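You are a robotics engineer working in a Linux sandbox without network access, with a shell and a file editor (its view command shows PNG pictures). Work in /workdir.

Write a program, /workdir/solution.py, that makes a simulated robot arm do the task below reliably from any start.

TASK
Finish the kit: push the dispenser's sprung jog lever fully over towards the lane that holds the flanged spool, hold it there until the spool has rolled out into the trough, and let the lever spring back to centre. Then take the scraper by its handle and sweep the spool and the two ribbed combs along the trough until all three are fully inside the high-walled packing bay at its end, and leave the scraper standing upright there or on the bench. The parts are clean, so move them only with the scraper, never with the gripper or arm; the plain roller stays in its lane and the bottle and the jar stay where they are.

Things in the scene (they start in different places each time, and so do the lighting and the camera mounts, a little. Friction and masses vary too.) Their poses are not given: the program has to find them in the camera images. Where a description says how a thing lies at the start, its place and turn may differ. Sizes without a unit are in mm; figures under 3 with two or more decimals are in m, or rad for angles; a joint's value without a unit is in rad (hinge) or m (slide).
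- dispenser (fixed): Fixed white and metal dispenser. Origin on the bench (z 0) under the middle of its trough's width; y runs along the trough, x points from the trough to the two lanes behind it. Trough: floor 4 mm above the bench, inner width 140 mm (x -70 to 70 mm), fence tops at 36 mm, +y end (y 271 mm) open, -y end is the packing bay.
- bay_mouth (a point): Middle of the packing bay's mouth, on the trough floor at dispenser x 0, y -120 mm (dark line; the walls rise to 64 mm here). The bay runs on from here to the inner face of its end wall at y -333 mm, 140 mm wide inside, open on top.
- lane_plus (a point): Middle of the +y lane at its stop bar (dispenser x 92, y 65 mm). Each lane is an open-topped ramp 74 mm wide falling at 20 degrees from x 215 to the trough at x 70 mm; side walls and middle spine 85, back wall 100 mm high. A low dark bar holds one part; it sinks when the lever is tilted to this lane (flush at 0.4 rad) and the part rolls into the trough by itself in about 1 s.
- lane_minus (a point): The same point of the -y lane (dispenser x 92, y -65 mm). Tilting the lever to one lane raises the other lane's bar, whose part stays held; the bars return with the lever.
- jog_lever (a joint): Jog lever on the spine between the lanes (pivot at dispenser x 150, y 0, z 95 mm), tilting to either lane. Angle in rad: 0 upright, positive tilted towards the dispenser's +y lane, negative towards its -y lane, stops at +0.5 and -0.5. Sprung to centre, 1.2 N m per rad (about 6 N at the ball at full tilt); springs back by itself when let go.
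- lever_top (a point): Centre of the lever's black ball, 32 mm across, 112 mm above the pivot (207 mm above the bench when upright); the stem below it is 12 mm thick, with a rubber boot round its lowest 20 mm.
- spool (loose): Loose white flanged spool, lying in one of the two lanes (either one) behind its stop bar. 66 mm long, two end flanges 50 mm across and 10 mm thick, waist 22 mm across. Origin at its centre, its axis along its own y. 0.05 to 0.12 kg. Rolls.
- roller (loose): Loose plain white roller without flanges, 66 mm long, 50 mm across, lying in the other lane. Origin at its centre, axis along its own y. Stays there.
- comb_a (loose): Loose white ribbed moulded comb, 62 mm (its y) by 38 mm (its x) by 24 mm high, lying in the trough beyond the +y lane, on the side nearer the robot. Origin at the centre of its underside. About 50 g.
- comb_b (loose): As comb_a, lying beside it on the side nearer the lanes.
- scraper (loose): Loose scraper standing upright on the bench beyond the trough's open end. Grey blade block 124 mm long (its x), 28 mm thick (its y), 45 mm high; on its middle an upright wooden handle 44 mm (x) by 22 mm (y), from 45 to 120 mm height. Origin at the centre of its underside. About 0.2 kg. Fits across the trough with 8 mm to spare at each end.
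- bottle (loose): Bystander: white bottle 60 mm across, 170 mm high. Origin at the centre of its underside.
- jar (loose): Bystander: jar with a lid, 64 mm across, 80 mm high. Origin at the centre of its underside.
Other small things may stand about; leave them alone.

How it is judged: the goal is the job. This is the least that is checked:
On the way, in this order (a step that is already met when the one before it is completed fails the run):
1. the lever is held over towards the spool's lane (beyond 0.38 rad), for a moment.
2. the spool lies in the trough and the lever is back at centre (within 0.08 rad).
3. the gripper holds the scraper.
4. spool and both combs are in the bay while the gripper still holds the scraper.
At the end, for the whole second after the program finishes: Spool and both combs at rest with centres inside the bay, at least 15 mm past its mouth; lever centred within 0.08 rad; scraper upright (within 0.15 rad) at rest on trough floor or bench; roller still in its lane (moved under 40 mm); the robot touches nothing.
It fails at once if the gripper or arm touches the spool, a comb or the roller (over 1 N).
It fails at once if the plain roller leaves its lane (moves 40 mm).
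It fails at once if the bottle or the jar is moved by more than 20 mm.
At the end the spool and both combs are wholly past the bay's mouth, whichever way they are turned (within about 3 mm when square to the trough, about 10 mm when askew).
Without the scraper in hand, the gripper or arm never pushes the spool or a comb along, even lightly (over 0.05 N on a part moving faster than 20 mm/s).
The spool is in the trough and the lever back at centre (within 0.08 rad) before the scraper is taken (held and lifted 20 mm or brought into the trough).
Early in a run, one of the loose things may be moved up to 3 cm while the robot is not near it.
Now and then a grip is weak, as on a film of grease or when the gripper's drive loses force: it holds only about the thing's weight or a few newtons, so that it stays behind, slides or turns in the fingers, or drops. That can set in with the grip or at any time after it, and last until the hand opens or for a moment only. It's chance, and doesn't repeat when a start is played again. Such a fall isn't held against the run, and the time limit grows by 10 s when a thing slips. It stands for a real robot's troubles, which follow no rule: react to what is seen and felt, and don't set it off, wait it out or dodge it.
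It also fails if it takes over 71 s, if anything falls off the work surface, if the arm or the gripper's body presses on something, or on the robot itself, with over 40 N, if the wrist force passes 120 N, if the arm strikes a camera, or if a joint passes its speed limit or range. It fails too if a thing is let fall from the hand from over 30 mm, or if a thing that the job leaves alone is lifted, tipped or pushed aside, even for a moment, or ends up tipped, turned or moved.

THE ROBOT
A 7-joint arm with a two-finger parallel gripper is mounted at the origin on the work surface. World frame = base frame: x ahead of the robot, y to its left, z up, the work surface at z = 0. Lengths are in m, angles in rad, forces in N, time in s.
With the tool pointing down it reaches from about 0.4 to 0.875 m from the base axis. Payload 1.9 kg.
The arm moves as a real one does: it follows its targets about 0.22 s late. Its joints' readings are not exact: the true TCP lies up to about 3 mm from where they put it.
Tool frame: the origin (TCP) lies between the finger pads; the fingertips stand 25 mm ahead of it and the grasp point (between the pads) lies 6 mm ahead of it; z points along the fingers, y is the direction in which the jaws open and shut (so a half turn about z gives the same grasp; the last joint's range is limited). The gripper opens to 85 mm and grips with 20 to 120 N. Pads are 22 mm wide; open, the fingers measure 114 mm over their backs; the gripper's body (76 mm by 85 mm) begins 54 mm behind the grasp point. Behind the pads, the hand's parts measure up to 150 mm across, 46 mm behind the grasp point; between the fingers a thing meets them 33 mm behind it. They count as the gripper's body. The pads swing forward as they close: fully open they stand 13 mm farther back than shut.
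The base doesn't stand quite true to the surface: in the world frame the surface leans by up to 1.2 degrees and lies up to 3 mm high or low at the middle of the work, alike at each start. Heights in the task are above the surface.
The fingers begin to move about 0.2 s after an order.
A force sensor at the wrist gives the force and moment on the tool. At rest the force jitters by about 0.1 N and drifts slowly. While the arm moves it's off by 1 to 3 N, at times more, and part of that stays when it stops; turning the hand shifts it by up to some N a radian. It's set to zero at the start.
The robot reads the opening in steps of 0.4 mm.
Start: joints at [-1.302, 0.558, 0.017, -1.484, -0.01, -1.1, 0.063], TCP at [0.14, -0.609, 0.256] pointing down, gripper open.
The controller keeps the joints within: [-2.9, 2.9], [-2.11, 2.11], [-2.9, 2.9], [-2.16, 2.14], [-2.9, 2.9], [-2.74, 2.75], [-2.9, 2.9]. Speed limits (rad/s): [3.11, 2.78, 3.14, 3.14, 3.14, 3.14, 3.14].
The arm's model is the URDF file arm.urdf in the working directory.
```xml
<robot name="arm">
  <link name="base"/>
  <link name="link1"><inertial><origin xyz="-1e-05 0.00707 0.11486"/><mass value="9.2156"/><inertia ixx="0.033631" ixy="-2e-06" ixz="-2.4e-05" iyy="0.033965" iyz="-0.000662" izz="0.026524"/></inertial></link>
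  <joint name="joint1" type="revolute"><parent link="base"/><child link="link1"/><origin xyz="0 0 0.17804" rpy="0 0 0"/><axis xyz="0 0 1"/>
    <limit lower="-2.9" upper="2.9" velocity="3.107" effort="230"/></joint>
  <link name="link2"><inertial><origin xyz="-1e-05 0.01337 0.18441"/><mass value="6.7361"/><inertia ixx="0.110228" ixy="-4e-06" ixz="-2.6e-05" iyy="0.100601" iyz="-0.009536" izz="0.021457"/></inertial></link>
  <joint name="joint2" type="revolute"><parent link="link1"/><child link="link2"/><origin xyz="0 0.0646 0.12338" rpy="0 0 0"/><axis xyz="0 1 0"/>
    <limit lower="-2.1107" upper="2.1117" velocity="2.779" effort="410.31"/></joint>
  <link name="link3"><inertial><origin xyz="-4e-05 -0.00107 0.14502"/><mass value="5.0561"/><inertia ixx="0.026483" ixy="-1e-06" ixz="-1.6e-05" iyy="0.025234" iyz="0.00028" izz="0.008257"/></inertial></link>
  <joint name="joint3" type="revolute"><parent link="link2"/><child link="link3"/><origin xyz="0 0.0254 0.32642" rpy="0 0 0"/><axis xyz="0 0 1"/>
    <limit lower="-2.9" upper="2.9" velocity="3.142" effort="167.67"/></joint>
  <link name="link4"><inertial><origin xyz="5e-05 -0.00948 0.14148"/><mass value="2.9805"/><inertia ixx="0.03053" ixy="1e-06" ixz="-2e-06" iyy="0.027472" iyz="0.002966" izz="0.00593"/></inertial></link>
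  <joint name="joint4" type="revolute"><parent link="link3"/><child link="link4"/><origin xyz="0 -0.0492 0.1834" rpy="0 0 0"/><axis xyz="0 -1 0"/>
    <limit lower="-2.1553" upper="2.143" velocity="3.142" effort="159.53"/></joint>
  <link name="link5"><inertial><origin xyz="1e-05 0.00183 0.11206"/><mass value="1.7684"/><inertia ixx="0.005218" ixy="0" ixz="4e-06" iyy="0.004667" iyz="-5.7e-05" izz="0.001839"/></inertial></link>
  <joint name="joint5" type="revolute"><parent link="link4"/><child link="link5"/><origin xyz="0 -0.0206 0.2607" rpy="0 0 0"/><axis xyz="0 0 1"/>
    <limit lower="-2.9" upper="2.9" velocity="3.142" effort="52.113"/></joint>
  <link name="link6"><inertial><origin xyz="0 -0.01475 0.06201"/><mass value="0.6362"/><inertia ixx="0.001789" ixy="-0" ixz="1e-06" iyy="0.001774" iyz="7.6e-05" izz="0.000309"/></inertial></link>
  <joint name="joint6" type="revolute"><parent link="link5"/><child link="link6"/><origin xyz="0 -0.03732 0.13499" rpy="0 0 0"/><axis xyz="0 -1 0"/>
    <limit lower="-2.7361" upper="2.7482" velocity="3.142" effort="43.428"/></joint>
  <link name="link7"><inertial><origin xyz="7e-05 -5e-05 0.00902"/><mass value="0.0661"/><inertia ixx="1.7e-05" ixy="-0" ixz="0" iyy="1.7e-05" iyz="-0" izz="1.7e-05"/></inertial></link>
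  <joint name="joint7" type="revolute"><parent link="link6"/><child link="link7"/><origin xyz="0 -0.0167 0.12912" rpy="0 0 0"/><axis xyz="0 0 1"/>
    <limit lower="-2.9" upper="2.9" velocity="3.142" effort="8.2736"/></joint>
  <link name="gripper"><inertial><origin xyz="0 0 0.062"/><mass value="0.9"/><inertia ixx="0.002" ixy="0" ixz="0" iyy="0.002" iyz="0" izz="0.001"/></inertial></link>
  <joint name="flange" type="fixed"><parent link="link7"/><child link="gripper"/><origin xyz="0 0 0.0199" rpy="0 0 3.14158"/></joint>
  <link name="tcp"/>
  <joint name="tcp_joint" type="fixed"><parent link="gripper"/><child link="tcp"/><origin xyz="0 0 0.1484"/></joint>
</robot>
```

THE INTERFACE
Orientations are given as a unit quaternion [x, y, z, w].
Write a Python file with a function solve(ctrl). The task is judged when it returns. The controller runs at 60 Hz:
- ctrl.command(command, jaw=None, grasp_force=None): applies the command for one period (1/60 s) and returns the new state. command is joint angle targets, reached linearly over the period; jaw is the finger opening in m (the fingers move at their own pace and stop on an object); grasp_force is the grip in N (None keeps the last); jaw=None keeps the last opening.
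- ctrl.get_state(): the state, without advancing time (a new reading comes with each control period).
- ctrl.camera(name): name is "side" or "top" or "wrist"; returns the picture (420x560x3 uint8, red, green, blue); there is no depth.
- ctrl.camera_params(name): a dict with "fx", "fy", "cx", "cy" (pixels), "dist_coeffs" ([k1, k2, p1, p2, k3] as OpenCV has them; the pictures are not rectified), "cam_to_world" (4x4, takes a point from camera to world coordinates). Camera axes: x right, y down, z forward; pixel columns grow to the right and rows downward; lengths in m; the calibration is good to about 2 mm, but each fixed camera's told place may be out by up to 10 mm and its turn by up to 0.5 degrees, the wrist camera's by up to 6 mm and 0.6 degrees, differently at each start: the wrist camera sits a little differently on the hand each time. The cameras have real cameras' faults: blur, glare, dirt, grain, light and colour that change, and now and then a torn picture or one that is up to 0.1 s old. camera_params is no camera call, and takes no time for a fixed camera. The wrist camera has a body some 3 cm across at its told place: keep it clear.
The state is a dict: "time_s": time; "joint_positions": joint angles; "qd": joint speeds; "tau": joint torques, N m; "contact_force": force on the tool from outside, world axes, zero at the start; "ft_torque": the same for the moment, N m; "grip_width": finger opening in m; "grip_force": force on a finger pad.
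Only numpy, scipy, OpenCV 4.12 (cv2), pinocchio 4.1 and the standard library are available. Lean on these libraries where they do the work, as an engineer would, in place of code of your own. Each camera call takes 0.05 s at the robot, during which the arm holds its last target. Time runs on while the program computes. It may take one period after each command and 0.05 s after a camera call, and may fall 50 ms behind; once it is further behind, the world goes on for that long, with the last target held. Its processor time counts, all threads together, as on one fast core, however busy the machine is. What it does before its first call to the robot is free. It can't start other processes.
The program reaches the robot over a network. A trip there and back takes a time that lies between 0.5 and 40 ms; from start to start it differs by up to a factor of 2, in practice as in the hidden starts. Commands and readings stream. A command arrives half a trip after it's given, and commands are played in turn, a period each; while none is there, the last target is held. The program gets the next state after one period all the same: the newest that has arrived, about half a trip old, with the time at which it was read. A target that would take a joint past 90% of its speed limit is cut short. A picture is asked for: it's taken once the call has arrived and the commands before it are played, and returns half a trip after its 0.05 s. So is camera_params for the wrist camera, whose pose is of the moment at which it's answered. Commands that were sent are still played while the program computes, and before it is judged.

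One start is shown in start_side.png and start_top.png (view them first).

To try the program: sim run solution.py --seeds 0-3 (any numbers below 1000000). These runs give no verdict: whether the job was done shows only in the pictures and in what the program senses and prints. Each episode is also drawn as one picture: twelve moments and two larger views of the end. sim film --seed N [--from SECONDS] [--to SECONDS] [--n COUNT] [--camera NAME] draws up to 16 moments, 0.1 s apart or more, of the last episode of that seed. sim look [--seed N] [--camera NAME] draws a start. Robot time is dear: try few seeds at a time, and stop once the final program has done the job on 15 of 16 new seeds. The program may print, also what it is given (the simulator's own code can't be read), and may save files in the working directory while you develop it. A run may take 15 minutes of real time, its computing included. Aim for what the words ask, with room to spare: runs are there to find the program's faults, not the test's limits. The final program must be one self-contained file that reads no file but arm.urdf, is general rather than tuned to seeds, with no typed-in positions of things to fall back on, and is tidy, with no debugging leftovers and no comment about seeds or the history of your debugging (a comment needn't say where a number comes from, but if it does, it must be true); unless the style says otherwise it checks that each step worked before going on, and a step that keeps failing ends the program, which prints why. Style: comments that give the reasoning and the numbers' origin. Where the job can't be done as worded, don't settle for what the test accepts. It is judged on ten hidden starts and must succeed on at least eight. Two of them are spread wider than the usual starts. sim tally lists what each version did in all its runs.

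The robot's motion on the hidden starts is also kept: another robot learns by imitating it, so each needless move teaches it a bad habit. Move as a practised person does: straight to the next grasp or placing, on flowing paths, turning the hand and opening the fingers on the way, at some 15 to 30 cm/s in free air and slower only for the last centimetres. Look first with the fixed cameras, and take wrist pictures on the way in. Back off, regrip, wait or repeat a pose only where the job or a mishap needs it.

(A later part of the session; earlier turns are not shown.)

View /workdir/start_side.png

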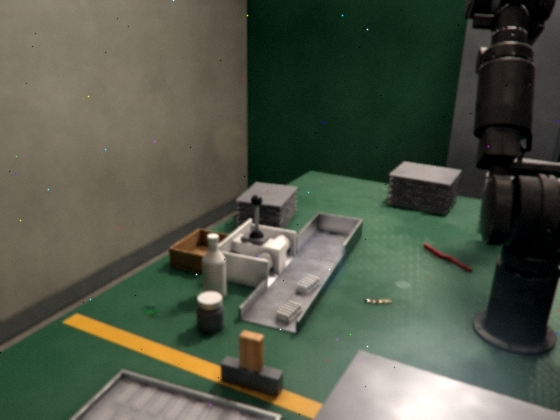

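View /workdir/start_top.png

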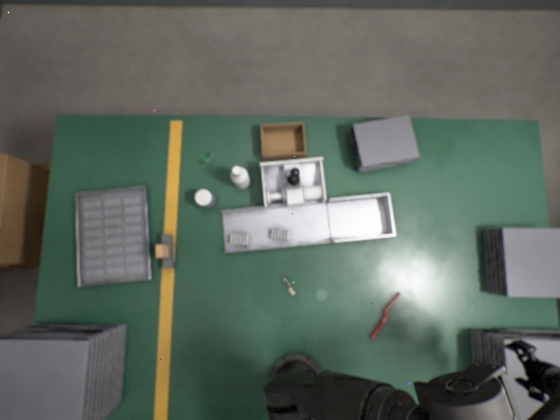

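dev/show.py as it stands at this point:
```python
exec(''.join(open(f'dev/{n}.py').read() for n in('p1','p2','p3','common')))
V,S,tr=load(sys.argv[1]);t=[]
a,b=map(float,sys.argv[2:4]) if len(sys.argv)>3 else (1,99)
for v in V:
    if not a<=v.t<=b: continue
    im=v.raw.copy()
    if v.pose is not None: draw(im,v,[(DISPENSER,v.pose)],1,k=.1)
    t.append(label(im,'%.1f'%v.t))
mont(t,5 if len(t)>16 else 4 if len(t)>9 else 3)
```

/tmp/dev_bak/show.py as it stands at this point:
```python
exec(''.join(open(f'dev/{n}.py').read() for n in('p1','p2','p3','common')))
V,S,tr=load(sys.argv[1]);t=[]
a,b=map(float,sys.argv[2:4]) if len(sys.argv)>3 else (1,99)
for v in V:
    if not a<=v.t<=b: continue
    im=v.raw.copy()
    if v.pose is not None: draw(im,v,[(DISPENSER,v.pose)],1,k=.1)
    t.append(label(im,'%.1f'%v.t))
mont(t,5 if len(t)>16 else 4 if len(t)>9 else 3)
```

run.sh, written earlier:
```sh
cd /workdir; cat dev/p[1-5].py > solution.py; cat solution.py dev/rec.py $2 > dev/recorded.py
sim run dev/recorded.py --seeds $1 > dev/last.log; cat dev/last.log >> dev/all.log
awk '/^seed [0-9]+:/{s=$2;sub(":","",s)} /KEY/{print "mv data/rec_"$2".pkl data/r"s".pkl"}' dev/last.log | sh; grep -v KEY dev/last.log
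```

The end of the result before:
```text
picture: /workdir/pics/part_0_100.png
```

```bash
cd /workdir; export OMP_NUM_THREADS=1; sh dev/run.sh 100; python dev/show.py 100 10 24
```

View /workdir/pics/a.png

View /workdir/pics/part_0_100.png

```text
seed 100: ran (33.14 s, 0.68 s of it while the program computed)
  peaks (forces smoothed over 0.04 s; joint_speed as a share of its limit): {'wrist_N': 30.57, 'joint_speed': 0.4}
  printed:
    votes [ 0.03  0.31 -0.29  0.97  1.23]
    lever -2.0 12.0 6.1583
    loose [(0.71, [0.0, 378.0, -785.0]), (0.55, [264.0, 226.0, 0.0]), (0.72, [156.0, 314.0, 0.0])]
    spool 0.3 [-0.03   0.086  0.75 ] centre 0.0 0.34
    spot 0.75 0.61 [-0. -5. 85.] spot 0.76 0.63 [  1.   3. -15.] by [ 4. -2.] by [ 4. -3.] spool 0.38 [-0.03   0.086  0.75 ] 
    held 0.7 [  -1.8    0.  -110.7] 214.0 214.4 10.8333
    route [-0.001  0.378 -0.714] 0.024 [[0.0, 0.3, 0.0]]
    0 33 55 Taking the scraper again: it has moved in the fingers.
    down [-0.0032  0.3073 -0.0005] [-0.1  0.6 -1. ] 13.7417
    spot 0.75 0.52 [  2.   3. -70.] 
    held 1.5 [   1.5    1.  -107.9] 216.97997974024244 211.0 15.375
    route [-0.     0.309 -0.084] 0.024 [[0.0, 0.3, 0.0]]
    34 -5 Taking the scraper again: it has moved in the fingers.
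    down [ 0.0004  0.3094 -0.0005] [-3.1  0.2 23.7] 18.125
    spot 0.79 0.63 [-0.  1.  8.] 
    held 1.1 [   0.6    1.  -109.1] 217.71602556527384 211.7 19.7583
    route [ 0.     0.311 -0.011] 0.024 [[0.0, 0.3, 0.0]]
    31 31 Taking the scraper again: it has moved in the fingers.
    down [ 0.0025  0.3101 -0.    ] [-2.9 -2.4 24.4] 22.4667
    spot 0.79 0.55 [-1.  1.  5.] 
    held 1.2 [   1.2    1.  -109.1] 211.0 210.9 24.0917
    route [0.002 0.31  0.005] 0.024 [[0.0, 0.3, 0.0]]
    0 38 0 36 34 Taking the scraper again: it has moved in the fingers.
    down [0.0004 0.2123 0.0031] [-3.6 -1.4 16.5] 27.3583
    spot 0.96 0.51 [1. 4. 5.] 
    held 0.9 [   1.4    0.  -110.2] 216.07725897695894 210.1 28.9833
    34 30 Taking the scraper again: it has moved in the fingers.
    down [0.0038 0.1945 0.0036] [-3.2 -1.4 14.8] 30.8167
    spot 0.92 0.55 [-0.  4.  2.] Stopped: the scraper keeps slipping.
    end at 31.8
seed 100 drawn, picture: /workdir/pics/film_49_100.png
1 run
```

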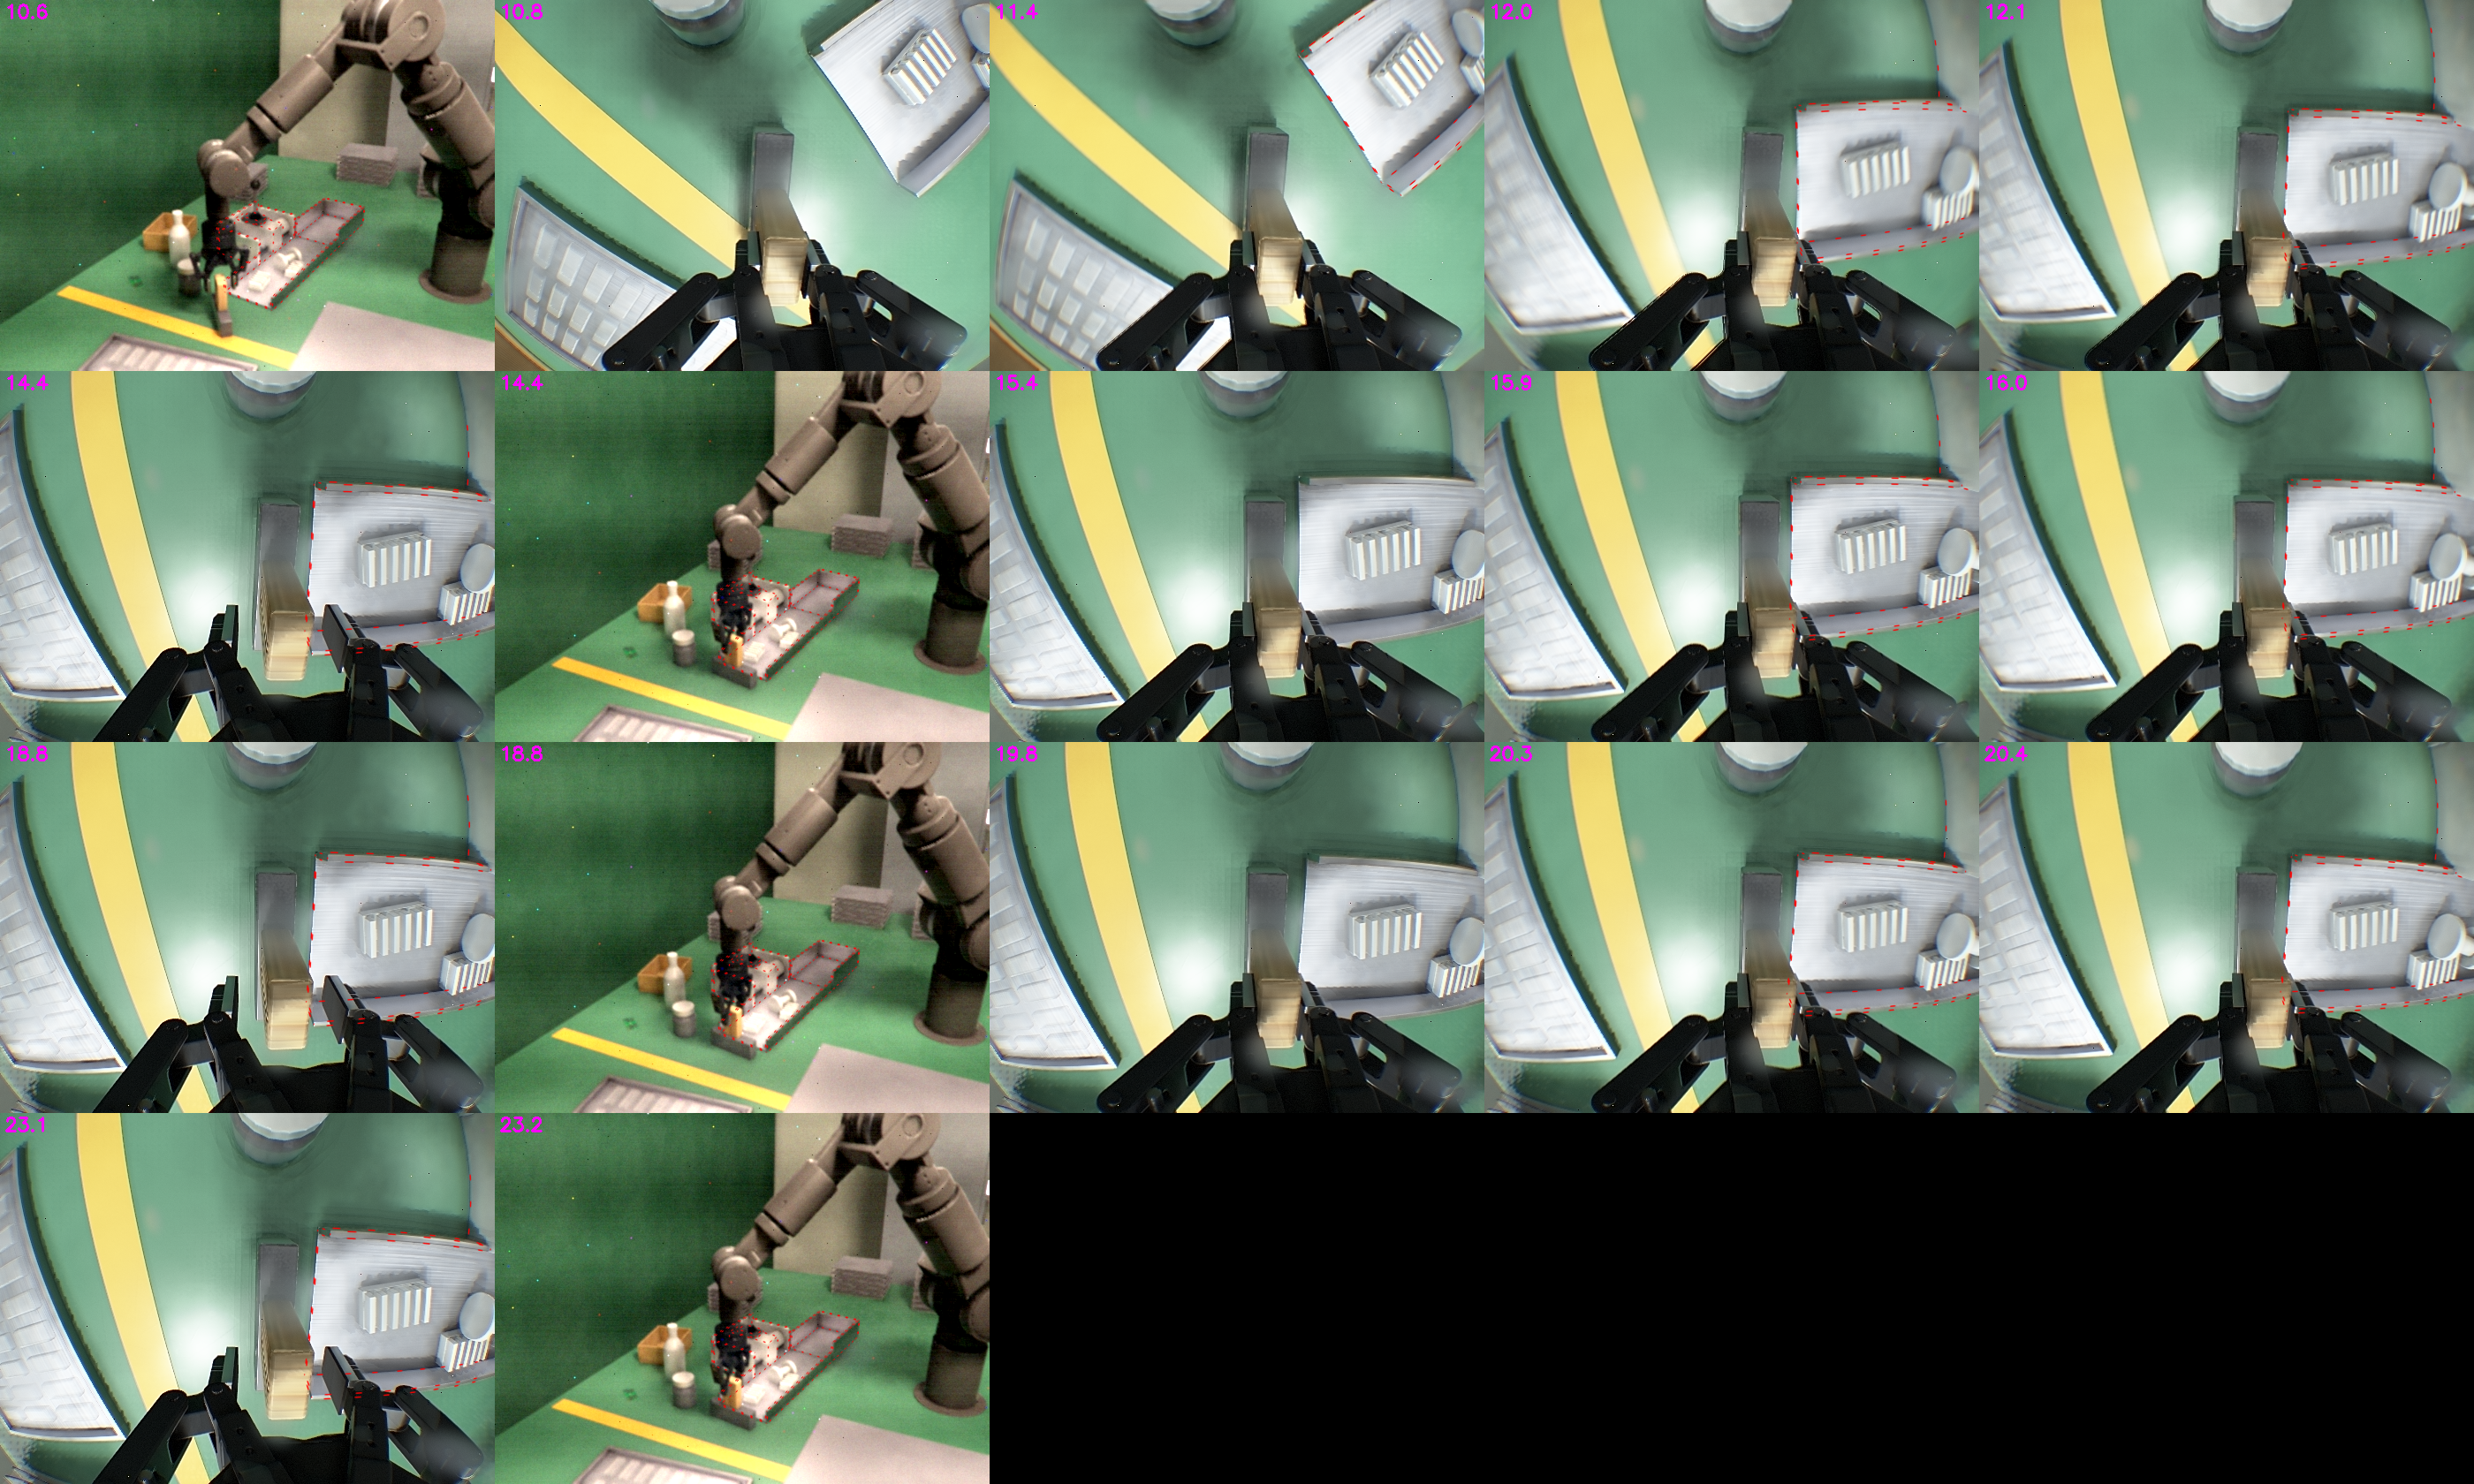

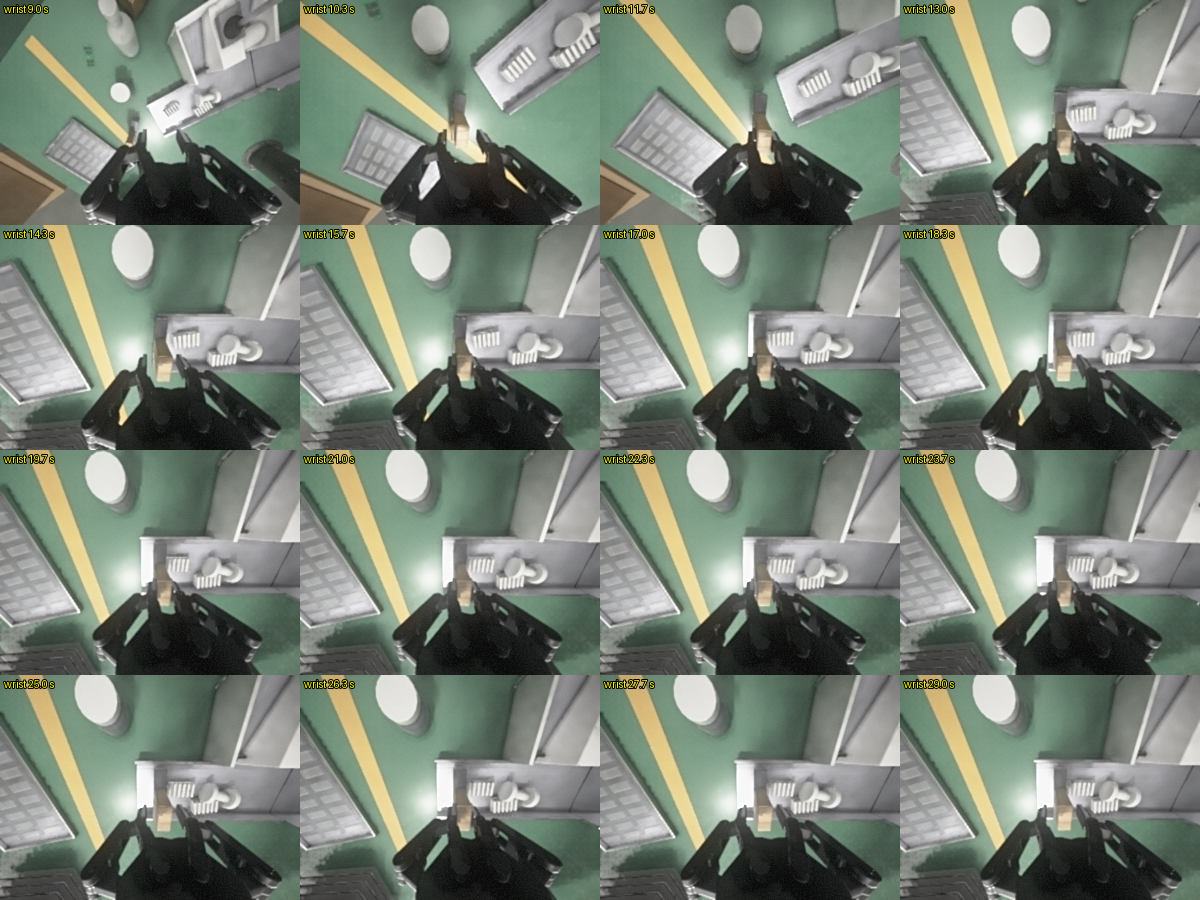

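```bash
cd /workdir; export OMP_NUM_THREADS=1; cat > dev/slip2.py <<'E'
exec(open('solution.py').read()); exec(open('dev/common.py').read())
import time
CROSS=Shape(4,lines=[((x,-w,z),(x,w,z)) for x,z,w in ((62,45,8),(22,45,8),(22,120,8),(-22,120,8))])
def moved(held,P):
    out=[]
    for x,z,a in P: out.append(nudge([x,0,z,0,a,0])@held)
    return np.array(out)
P0=np.vstack([[0,0,0],grid(around(0,.006,.0005),around(0,.003,.001),around(0,.02,.01))])
P1=np.vstack([[0,0,0],grid(around(0,.002,.001),np.arange(-.004,.033,.001),around(0,.24,.02))])
near=(abs(P1[:,1])<.0035)&(abs(P1[:,2])<.03)
for sd in sys.argv[1:]:
    V,S,tr=load(sd); print('\n==',sd)
    for v in V:
        if v.name!='wrist' or v.jaw>.026: continue
        cam=S.tool_in(v)
        if v.pose is None:
            H=moved(DOWN@frame(0,0,-.1105),P0); sc=v.rate(CROSS,cam@H); held=H[sc.argmax()]; ref=sc.max()
            print('\n ref %.1f'%v.t,P0[sc.argmax()]*1e3,ref.round(2),end=': '); H1=moved(held,P1)
        else:
            v.field(1);t=time.time();sc=v.rate(CROSS,cam@H1);t=time.time()-t
            a,b=sc[near].max(),sc[~near].max()
            print('%d/%d'%(a*100,b*100)+('*%.1f%s'%(v.t,(P1[sc.argmax()]*1e3).astype(int)) if b>a else ''),end=' ')
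print(t)
E
timeout 600 python dev/slip2.py 0 1 2 3 4 5 6 7 8 9 10 11 12 13 14 100
```

```text

== 0

 ref 11.1 [ 0. -1.  0.] 0.67: 65/65 
== 1

 ref 11.1 [ 2.  1. 20.] 0.57: 52/53*11.7[ -2   2 -40] 
== 2

 ref 11.6 [  0.5  -2.  -20. ] 0.59: 61/58 
== 3

 ref 11.4 [  0.   0. -20.] 0.69: 67/64 
== 4

 ref 10.8 [ -0.5   3.  -20. ] 0.53: 47/42 50/45 46/40 42/37 38/37 38/38*14.5[ 1 -1 40] 35/37*15.1[  2  -4 140] 36/40*15.7[-2  1 60] 39/41*16.4[-2  1 60] 34/37*17.0[-2  1 60] 
== 5

 ref 10.5 [ -1.   3. -20.] 0.6: 61/57 57/47 57/54 53/54*12.9[ 0  0 60] 51/53*13.6[ 0  0 60] 46/49*14.2[ 0  0 60] 44/49*14.8[ 0  0 60] 38/43*15.5[ 0 -1 60] 39/44*16.1[ 0  0 60] 
== 6

 ref 11.2 [  1.   1. -20.] 0.37: 44/35 32/33*12.4[-2 -1 40] 34/32 35/43*13.7[ -2   1 100] 32/39*14.3[  0  -1 140] 35/43*14.9[-2  0 60] 31/47*15.6[-2  0 60] 34/49*16.2[-1 -1 80] 33/44*16.8[-2  0 60] 
== 7

 ref 11.3 [ 3.5 -2.   0. ] 0.71: 70/67 25/56*12.4[ -2  22 -20] 9/24*12.6[  -1    6 -240] 
 ref 15.3 [ 2.5  0.  10. ] 0.65: 66/63 62/60 63/59 64/58 62/54 59/52 59/55 60/54 56/54 55/56*29.5[ -1   0 -40] 52/52 50/55*38.4[ -1   2 -40] 53/55*39.1[ -1   2 -40] 53/54*39.7[ -1   2 -40] 49/48 
== 8

 ref 11.1 [-0.5  3.  10. ] 0.55: 59/59*11.6[-2  1 40] 60/61*12.2[  2  -4 -20] 53/56*12.9[  2  -4 -20] 54/55*13.5[  2  -4 -20] 45/48*14.2[  2  -4 -20] 47/44 48/45 46/46 44/44 
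== 9

 ref 11.3 [ 1.5  2.  20. ] 0.6: 57/48 65/67*12.5[ -1   1 -40] 61/60 64/58 61/54 53/52 50/46 47/43 50/47 
== 10

 ref 10.6 [  1.   2. -20.] 0.71: 67/67 65/68*11.8[ 2  1 40] 63/62 41/51*13.0[ -2   6 100] 52/54*13.7[ 0  2 80] 56/59*14.9[ 2  1 40] 55/58*15.4[ 2  1 40] 53/54*16.0[-2  5 20] 47/48*16.7[-2  5 20] 52/53*21.3[-2  5 20] 53/54*21.9[ 2  1 40] 61/60 64/64 64/64*24.1[-1  4  0] 
 ref 27.0 [ -1.   2. -10.] 0.63: 65/61 63/61 58/59*28.7[ 2 -3 60] 57/56 50/50*38.2[ 2 -3 60] 44/44 43/42 42/41 39/43*40.7[ 1 -1 60] 40/39 38/38 35/36*42.6[ 2 -3 60] 34/38*43.2[ 2 -3 60] 
== 11

 ref 12.2 [ -6.  -3. -20.] 0.46: 56/54 50/50*13.4[  2  -4 -40] 53/52 50/48 47/43 40/41*16.0[ 1 -4  0] 44/46*16.6[ 1 -4  0] 45/47*17.3[ 1 -4  0] 44/45*17.9[ 1 -4  0] 
== 12

 ref 10.8 [2.5 3.  0. ] 0.64: 11/66*11.3[ 0 15 80] 11/62*11.4[-1 26 80] 
 ref 14.6 [2. 2. 0.] 0.6: 60/57 63/68*15.7[-2  0 40] 54/57*16.4[-2  1 40] 51/57*17.0[  2  -4 120] 49/56*17.6[ 0 -2 80] 49/57*18.3[ 0 -2 80] 49/55*18.9[  1  -3 100] 49/55*19.5[-2  1 60] 49/54*20.5[ 0 -2 80] 49/54*28.3[-2  1 60] 49/54*28.9[ 0 -2 80] 49/54*29.5[-2  1 60] 
== 13

 ref 10.6 [ -1.5   1.  -20. ] 0.64: 65/60 65/59 33/55*12.4[-2  9 40] 
 ref 17.3 [ -1.   2. -10.] 0.69: 68/64 65/61 65/59 58/48 59/51 57/49 56/45 55/46 55/46 55/46 
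== 14

 ref 10.0 [  0.5   0.  -20. ] 0.58: 60/54 63/60 50/54*11.8[0 4 0] 49/55*12.4[ 1  3 40] 47/52*13.0[ 2  2 40] 48/56*13.7[ 2  2 40] 44/53*14.3[ 0  6 40] 
 ref 17.1 [-1.  3.  0.] 0.46: 44/44*17.6[ 1 -1 40] 45/45*18.2[ 2 -2 40] 48/43 42/44*19.5[ 2 -2 60] 40/49*20.1[ 2 -2 40] 42/38 40/44*21.4[ 2 -2 40] 
== 100

 ref 10.8 [ -1.   3. -10.] 0.38: 36/35 42/42 43/41 
 ref 15.4 [  1.5   0.  -10. ] 0.45: 45/39 46/39 
 ref 19.8 [0. 2. 0.] 0.46: 43/37 43/37 
 ref 24.1 [  1.5   1.  -10. ] 0.48: 48/44 47/46 49/46 56/51 55/50 
 ref 29.0 [ 0.5  2.  10. ] 0.49: 51/48 48/44 0.004413127899169922
```

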